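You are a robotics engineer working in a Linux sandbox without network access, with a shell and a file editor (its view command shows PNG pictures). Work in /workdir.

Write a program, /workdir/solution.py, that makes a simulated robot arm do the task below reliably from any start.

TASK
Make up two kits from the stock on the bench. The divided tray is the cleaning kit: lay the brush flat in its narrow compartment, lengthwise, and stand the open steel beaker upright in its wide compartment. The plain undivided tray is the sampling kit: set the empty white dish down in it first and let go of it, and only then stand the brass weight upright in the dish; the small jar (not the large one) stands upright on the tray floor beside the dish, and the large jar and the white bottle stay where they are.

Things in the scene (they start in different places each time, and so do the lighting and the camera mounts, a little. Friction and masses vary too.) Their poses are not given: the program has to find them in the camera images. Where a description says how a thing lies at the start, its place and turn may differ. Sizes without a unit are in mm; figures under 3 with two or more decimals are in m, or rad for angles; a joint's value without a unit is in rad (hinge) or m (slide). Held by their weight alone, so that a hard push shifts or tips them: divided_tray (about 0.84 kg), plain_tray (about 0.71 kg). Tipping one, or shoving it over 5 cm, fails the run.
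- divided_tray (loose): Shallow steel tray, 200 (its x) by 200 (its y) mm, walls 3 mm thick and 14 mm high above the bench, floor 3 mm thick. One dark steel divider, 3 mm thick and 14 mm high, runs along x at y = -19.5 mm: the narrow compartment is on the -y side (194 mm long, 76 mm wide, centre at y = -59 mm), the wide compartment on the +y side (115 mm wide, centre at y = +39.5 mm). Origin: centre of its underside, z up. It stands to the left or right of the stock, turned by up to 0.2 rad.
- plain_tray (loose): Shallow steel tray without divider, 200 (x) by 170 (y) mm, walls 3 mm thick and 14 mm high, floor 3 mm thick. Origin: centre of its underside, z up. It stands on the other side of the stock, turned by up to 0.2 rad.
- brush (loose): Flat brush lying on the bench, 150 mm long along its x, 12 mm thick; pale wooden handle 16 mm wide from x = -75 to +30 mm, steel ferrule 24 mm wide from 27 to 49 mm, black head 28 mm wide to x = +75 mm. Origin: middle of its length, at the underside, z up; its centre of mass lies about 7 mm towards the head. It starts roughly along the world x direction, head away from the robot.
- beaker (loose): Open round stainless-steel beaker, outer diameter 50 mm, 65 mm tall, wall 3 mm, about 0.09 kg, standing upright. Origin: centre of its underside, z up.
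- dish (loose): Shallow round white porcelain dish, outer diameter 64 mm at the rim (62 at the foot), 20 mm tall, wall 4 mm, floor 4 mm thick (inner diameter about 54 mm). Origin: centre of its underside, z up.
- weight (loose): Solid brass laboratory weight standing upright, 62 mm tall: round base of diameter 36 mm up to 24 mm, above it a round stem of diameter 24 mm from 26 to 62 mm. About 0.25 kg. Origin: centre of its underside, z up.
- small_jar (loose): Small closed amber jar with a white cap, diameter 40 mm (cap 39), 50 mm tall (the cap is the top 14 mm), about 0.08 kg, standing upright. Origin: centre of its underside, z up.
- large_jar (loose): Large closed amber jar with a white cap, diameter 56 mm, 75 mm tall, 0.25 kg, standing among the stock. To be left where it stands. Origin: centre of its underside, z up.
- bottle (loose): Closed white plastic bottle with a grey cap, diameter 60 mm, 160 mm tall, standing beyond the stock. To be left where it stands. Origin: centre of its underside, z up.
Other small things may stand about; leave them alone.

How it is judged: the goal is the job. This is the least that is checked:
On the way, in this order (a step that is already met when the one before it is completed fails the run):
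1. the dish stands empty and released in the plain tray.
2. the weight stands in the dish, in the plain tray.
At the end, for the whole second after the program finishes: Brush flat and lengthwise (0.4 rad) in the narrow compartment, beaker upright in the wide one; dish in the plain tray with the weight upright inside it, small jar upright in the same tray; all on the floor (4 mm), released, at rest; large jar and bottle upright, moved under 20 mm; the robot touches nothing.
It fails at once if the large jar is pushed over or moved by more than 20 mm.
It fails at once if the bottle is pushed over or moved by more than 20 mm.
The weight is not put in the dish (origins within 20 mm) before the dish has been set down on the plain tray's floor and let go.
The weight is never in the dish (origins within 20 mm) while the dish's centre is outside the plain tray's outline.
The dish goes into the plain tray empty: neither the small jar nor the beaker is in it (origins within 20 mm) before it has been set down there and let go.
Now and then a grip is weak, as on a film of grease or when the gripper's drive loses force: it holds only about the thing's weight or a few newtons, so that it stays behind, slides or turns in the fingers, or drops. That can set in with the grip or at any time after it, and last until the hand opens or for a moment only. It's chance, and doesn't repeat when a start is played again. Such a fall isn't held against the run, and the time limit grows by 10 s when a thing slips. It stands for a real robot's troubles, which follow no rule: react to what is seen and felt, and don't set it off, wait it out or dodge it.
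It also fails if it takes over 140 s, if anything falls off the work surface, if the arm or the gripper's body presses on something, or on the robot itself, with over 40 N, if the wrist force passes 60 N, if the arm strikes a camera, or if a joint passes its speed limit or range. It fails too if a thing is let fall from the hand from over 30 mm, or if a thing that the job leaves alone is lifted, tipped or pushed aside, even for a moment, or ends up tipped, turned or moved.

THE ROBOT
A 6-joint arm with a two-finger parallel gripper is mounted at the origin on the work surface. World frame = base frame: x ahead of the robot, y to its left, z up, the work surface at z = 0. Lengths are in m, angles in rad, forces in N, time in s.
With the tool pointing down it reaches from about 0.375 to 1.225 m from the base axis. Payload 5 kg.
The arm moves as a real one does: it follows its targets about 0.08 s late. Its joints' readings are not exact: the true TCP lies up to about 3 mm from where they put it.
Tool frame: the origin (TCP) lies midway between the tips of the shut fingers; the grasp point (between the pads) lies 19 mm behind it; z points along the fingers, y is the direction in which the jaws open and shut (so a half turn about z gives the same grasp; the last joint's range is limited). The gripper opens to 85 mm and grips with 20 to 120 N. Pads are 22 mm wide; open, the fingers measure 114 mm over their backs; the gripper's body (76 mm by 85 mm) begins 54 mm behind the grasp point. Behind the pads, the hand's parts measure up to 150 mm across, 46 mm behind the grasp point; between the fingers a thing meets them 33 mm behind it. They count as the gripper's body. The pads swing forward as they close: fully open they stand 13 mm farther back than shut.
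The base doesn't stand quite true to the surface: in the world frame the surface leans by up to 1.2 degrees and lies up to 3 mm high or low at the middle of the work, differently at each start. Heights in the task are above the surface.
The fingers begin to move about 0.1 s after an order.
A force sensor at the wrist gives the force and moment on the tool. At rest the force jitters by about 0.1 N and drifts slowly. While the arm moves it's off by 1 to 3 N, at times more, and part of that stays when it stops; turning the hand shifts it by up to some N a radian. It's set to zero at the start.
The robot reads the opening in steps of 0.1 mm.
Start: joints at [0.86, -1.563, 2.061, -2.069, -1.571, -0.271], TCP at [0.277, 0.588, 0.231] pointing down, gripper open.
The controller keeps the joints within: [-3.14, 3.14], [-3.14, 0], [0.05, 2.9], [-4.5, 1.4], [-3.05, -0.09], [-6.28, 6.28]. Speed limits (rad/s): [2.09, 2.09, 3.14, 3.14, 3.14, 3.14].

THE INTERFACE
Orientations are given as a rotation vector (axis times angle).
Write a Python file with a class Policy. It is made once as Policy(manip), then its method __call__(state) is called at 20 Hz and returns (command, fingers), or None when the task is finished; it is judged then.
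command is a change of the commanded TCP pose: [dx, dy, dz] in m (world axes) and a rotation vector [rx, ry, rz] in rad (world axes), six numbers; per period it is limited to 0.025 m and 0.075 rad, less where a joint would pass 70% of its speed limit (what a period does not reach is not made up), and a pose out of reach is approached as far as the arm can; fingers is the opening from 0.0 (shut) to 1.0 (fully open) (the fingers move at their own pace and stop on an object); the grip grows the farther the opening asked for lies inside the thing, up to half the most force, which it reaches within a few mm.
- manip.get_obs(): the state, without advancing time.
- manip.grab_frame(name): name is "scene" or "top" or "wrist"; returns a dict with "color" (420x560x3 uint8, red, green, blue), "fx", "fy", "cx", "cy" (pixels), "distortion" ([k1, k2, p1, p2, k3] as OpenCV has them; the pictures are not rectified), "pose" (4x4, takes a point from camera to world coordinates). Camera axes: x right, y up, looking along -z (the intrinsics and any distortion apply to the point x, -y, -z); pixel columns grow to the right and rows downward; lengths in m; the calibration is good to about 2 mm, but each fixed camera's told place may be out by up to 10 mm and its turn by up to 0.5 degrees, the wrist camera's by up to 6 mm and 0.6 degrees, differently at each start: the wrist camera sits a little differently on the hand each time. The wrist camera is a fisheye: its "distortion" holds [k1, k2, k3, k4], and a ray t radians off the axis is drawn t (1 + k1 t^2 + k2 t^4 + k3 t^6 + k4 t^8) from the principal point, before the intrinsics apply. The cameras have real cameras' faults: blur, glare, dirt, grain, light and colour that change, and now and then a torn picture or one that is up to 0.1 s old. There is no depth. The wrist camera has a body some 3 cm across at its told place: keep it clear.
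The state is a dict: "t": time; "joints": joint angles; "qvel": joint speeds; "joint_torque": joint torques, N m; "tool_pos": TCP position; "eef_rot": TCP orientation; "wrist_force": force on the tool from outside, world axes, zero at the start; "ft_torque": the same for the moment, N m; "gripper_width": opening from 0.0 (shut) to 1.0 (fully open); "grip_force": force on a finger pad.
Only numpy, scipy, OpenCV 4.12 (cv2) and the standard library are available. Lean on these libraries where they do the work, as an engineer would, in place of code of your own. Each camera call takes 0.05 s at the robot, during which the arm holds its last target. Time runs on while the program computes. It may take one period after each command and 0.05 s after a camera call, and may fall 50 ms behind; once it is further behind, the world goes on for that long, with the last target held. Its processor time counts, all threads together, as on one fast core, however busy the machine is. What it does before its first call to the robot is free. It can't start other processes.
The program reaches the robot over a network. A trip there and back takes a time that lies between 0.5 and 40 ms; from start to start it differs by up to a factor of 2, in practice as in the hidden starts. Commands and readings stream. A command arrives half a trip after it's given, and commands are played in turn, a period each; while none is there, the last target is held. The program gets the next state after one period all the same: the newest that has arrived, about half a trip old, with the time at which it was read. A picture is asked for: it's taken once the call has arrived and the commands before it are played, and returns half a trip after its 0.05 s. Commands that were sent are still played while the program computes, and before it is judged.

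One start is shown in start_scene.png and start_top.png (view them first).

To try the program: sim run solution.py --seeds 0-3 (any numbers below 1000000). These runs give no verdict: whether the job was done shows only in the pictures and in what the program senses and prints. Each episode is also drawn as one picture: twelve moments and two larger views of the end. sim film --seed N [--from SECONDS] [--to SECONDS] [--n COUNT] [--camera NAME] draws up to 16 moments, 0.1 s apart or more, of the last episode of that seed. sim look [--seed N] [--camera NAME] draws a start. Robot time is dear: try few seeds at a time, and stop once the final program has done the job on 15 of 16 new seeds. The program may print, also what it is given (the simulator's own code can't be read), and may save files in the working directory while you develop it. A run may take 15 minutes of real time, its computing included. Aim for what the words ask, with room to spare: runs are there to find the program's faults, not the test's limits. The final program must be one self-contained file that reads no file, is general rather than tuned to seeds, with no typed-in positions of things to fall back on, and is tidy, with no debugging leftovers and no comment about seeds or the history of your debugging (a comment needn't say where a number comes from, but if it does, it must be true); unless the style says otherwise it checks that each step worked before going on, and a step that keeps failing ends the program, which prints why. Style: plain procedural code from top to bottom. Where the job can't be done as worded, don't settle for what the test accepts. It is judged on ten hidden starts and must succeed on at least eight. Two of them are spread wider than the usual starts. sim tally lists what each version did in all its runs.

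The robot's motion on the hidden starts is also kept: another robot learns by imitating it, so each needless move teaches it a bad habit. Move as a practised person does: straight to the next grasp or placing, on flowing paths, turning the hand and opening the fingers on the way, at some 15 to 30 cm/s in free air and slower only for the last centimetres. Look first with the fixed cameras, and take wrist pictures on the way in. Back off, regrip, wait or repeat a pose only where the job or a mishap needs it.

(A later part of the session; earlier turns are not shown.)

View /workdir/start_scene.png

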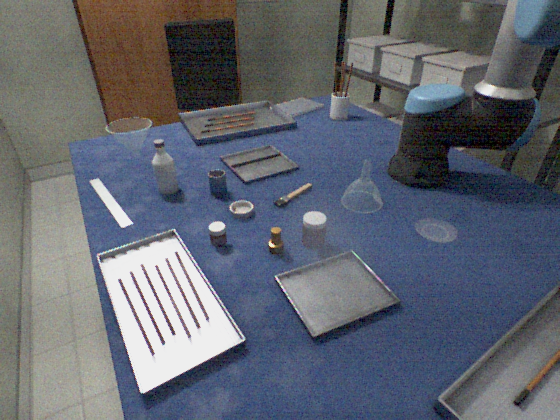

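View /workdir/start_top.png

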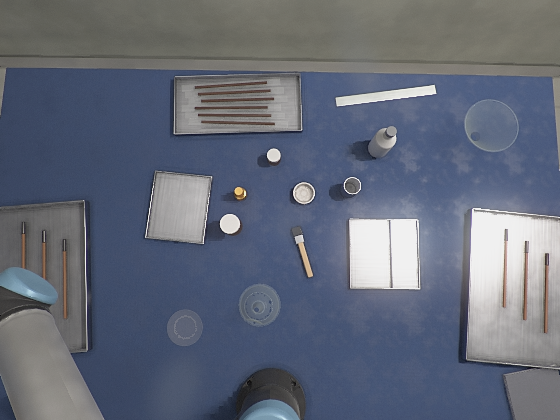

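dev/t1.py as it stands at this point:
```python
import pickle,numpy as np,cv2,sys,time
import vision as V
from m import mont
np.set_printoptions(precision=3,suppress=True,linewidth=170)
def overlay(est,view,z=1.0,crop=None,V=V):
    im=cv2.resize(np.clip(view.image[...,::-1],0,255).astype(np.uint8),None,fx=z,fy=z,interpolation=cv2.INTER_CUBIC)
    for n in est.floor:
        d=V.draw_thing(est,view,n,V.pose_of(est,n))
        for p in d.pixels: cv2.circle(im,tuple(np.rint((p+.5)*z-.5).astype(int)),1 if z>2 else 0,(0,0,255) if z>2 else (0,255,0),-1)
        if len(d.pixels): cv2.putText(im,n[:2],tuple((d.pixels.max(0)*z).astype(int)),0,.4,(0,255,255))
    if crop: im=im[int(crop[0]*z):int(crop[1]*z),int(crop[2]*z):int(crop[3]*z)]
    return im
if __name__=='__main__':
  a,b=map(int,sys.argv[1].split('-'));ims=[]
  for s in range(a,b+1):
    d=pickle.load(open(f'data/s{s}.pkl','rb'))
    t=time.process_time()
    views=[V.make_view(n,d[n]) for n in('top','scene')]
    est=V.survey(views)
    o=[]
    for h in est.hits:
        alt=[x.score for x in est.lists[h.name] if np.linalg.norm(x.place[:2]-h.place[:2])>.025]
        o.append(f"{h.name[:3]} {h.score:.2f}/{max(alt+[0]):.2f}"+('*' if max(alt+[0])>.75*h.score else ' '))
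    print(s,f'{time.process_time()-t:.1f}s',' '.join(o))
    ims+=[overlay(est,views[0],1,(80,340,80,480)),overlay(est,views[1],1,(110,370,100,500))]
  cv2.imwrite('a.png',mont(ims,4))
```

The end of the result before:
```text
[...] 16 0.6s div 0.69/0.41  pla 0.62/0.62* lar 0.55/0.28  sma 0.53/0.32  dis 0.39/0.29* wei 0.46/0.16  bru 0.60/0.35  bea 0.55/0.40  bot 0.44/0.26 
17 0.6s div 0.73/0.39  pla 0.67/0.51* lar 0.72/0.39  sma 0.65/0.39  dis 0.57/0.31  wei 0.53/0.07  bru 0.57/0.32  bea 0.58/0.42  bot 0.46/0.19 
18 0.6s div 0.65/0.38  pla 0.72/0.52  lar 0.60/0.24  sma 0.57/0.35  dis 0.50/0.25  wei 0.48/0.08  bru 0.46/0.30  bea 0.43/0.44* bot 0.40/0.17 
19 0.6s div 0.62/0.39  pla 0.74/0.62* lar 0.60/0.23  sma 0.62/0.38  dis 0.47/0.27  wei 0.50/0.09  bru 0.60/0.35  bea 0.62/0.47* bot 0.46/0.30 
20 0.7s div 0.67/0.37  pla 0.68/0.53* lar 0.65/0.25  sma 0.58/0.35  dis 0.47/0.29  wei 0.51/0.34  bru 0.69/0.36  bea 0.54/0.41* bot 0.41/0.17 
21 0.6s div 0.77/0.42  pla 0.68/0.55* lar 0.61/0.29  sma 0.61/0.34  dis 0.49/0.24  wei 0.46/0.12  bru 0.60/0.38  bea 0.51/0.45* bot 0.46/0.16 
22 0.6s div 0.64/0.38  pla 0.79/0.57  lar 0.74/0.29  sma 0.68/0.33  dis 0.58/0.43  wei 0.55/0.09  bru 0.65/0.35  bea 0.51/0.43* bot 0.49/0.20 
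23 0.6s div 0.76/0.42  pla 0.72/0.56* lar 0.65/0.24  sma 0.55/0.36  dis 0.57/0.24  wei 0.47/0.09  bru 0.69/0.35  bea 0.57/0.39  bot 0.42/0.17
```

```bash
cd /workdir/dev; export OMP_NUM_THREADS=1 OPENBLAS_NUM_THREADS=1; python3 t1.py 0-11 >/dev/null; python3 - <<'E'
import pickle,numpy as np,vision as V
np.set_printoptions(precision=3,suppress=True,linewidth=170)
for s in (0,5,9,15,18):
    d=pickle.load(open(f'data/s{s}.pkl','rb'))
    est=V.survey([V.make_view(n,d[n]) for n in('top','scene')])
    print(s,[(h.name,h.place[:2]) for h in est.hits if h.name in('beaker','dish','large_jar','small_jar')])
    for n in('beaker','brush'):
      for h in est.lists[n][:4]: print('  ',n,h.place,round(h.score,2),np.array(h.s))
E
```

View /workdir/dev/a.png

```text
0 [('large_jar', array([0.7  , 0.076])), ('small_jar', array([ 0.564, -0.004])), ('dish', array([0.548, 0.092])), ('beaker', array([ 0.468, -0.024]))]
   beaker [0.7  0.08 0.  ] 0.4 [0.488 0.313]
   beaker [ 0.468 -0.024  0.   ] 0.37 [0.573 0.217]
   beaker [ 0.72  -0.236  0.   ] 0.37 [0.522 0.244]
   beaker [0.568 0.012 0.   ] 0.29 [0.318 0.261]
   brush [0.388 0.248 0.858] 0.66 [0.674 0.645]
   brush [ 0.36   0.212 -2.242] 0.33 [0.334 0.333]
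   brush [0.788 0.208 1.558] 0.22 [0.274 0.165]
   brush [0.788 0.192 1.558] 0.21 [0.255 0.162]
5 [('large_jar', array([0.544, 0.088])), ('small_jar', array([0.636, 0.096])), ('dish', array([0.356, 0.248])), ('beaker', array([0.528, 0.   ]))]
   beaker [0.544 0.088 0.   ] 0.41 [0.493 0.326]
   beaker [0.528 0.    0.   ] 0.39 [0.635 0.207]
   beaker [ 0.736 -0.224  0.   ] 0.37 [0.513 0.252]
   beaker [0.636 0.1   0.   ] 0.28 [0.308 0.25 ]
   brush [ 0.62  -0.248 -0.342] 0.43 [0.389 0.48 ]
   brush [ 0.572 -0.232  2.858] 0.34 [0.267 0.431]
   brush [0.836 0.2   1.558] 0.17 [0.121 0.238]
   brush [0.788 0.144 1.558] 0.15 [0.138 0.172]
9 [('large_jar', array([0.508, 0.124])), ('small_jar', array([ 0.7  , -0.032])), ('dish', array([ 0.496, -0.188])), ('beaker', array([0.496, 0.044]))]
   beaker [0.508 0.12  0.   ] 0.38 [0.499 0.28 ]
   beaker [0.496 0.044 0.   ] 0.37 [0.529 0.243]
   beaker [ 0.728 -0.252  0.   ] 0.28 [0.324 0.245]
   beaker [ 0.696 -0.02   0.   ] 0.28 [0.319 0.243]
   brush [ 0.656  0.16  -0.442] 0.42 [0.27  0.601]
   brush [0.836 0.22  1.558] 0.25 [0.211 0.285]
   brush [0.612 0.18  2.658] 0.2 [0.118 0.313]
   brush [0.864 0.184 1.558] 0.19 [0.133 0.254]
15 [('large_jar', array([0.332, 0.128])), ('small_jar', array([0.696, 0.092])), ('dish', array([ 0.64, -0.02])), ('beaker', array([ 0.432, -0.112]))]
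   beaker [0.332 0.128 0.   ] 0.53 [0.559 0.493]
   beaker [ 0.432 -0.112  0.   ] 0.52 [0.583 0.455]
   beaker [ 0.728 -0.268  0.   ] 0.34 [0.305 0.367]
   beaker [0.692 0.1   0.   ] 0.33 [0.368 0.286]
   brush [0.476 0.112 0.158] 0.56 [0.534 0.592]
   brush [ 0.428  0.104 -2.942] 0.38 [0.385 0.376]
   brush [0.868 0.2   1.558] 0.2 [0.302 0.121]
   brush [0.784 0.092 1.558] 0.18 [0.251 0.125]
18 [('large_jar', array([0.516, 0.12 ])), ('small_jar', array([ 0.544, -0.02 ])), ('dish', array([ 0.532, -0.112])), ('beaker', array([0.688, 0.16 ]))]
   beaker [0.508 0.112 0.   ] 0.44 [0.494 0.39 ]
   beaker [0.688 0.16  0.   ] 0.43 [0.511 0.364]
   beaker [ 0.788 -0.252  0.   ] 0.32 [0.354 0.283]
   beaker [ 0.54  -0.012  0.   ] 0.3 [0.392 0.219]
   brush [ 0.616 -0.188  0.558] 0.46 [0.376 0.558]
   brush [ 0.576 -0.212 -2.642] 0.3 [0.184 0.455]
   brush [ 0.796  0.016 -1.542] 0.29 [0.254 0.338]
   brush [0.788 0.176 1.558] 0.24 [0.224 0.26 ]
```

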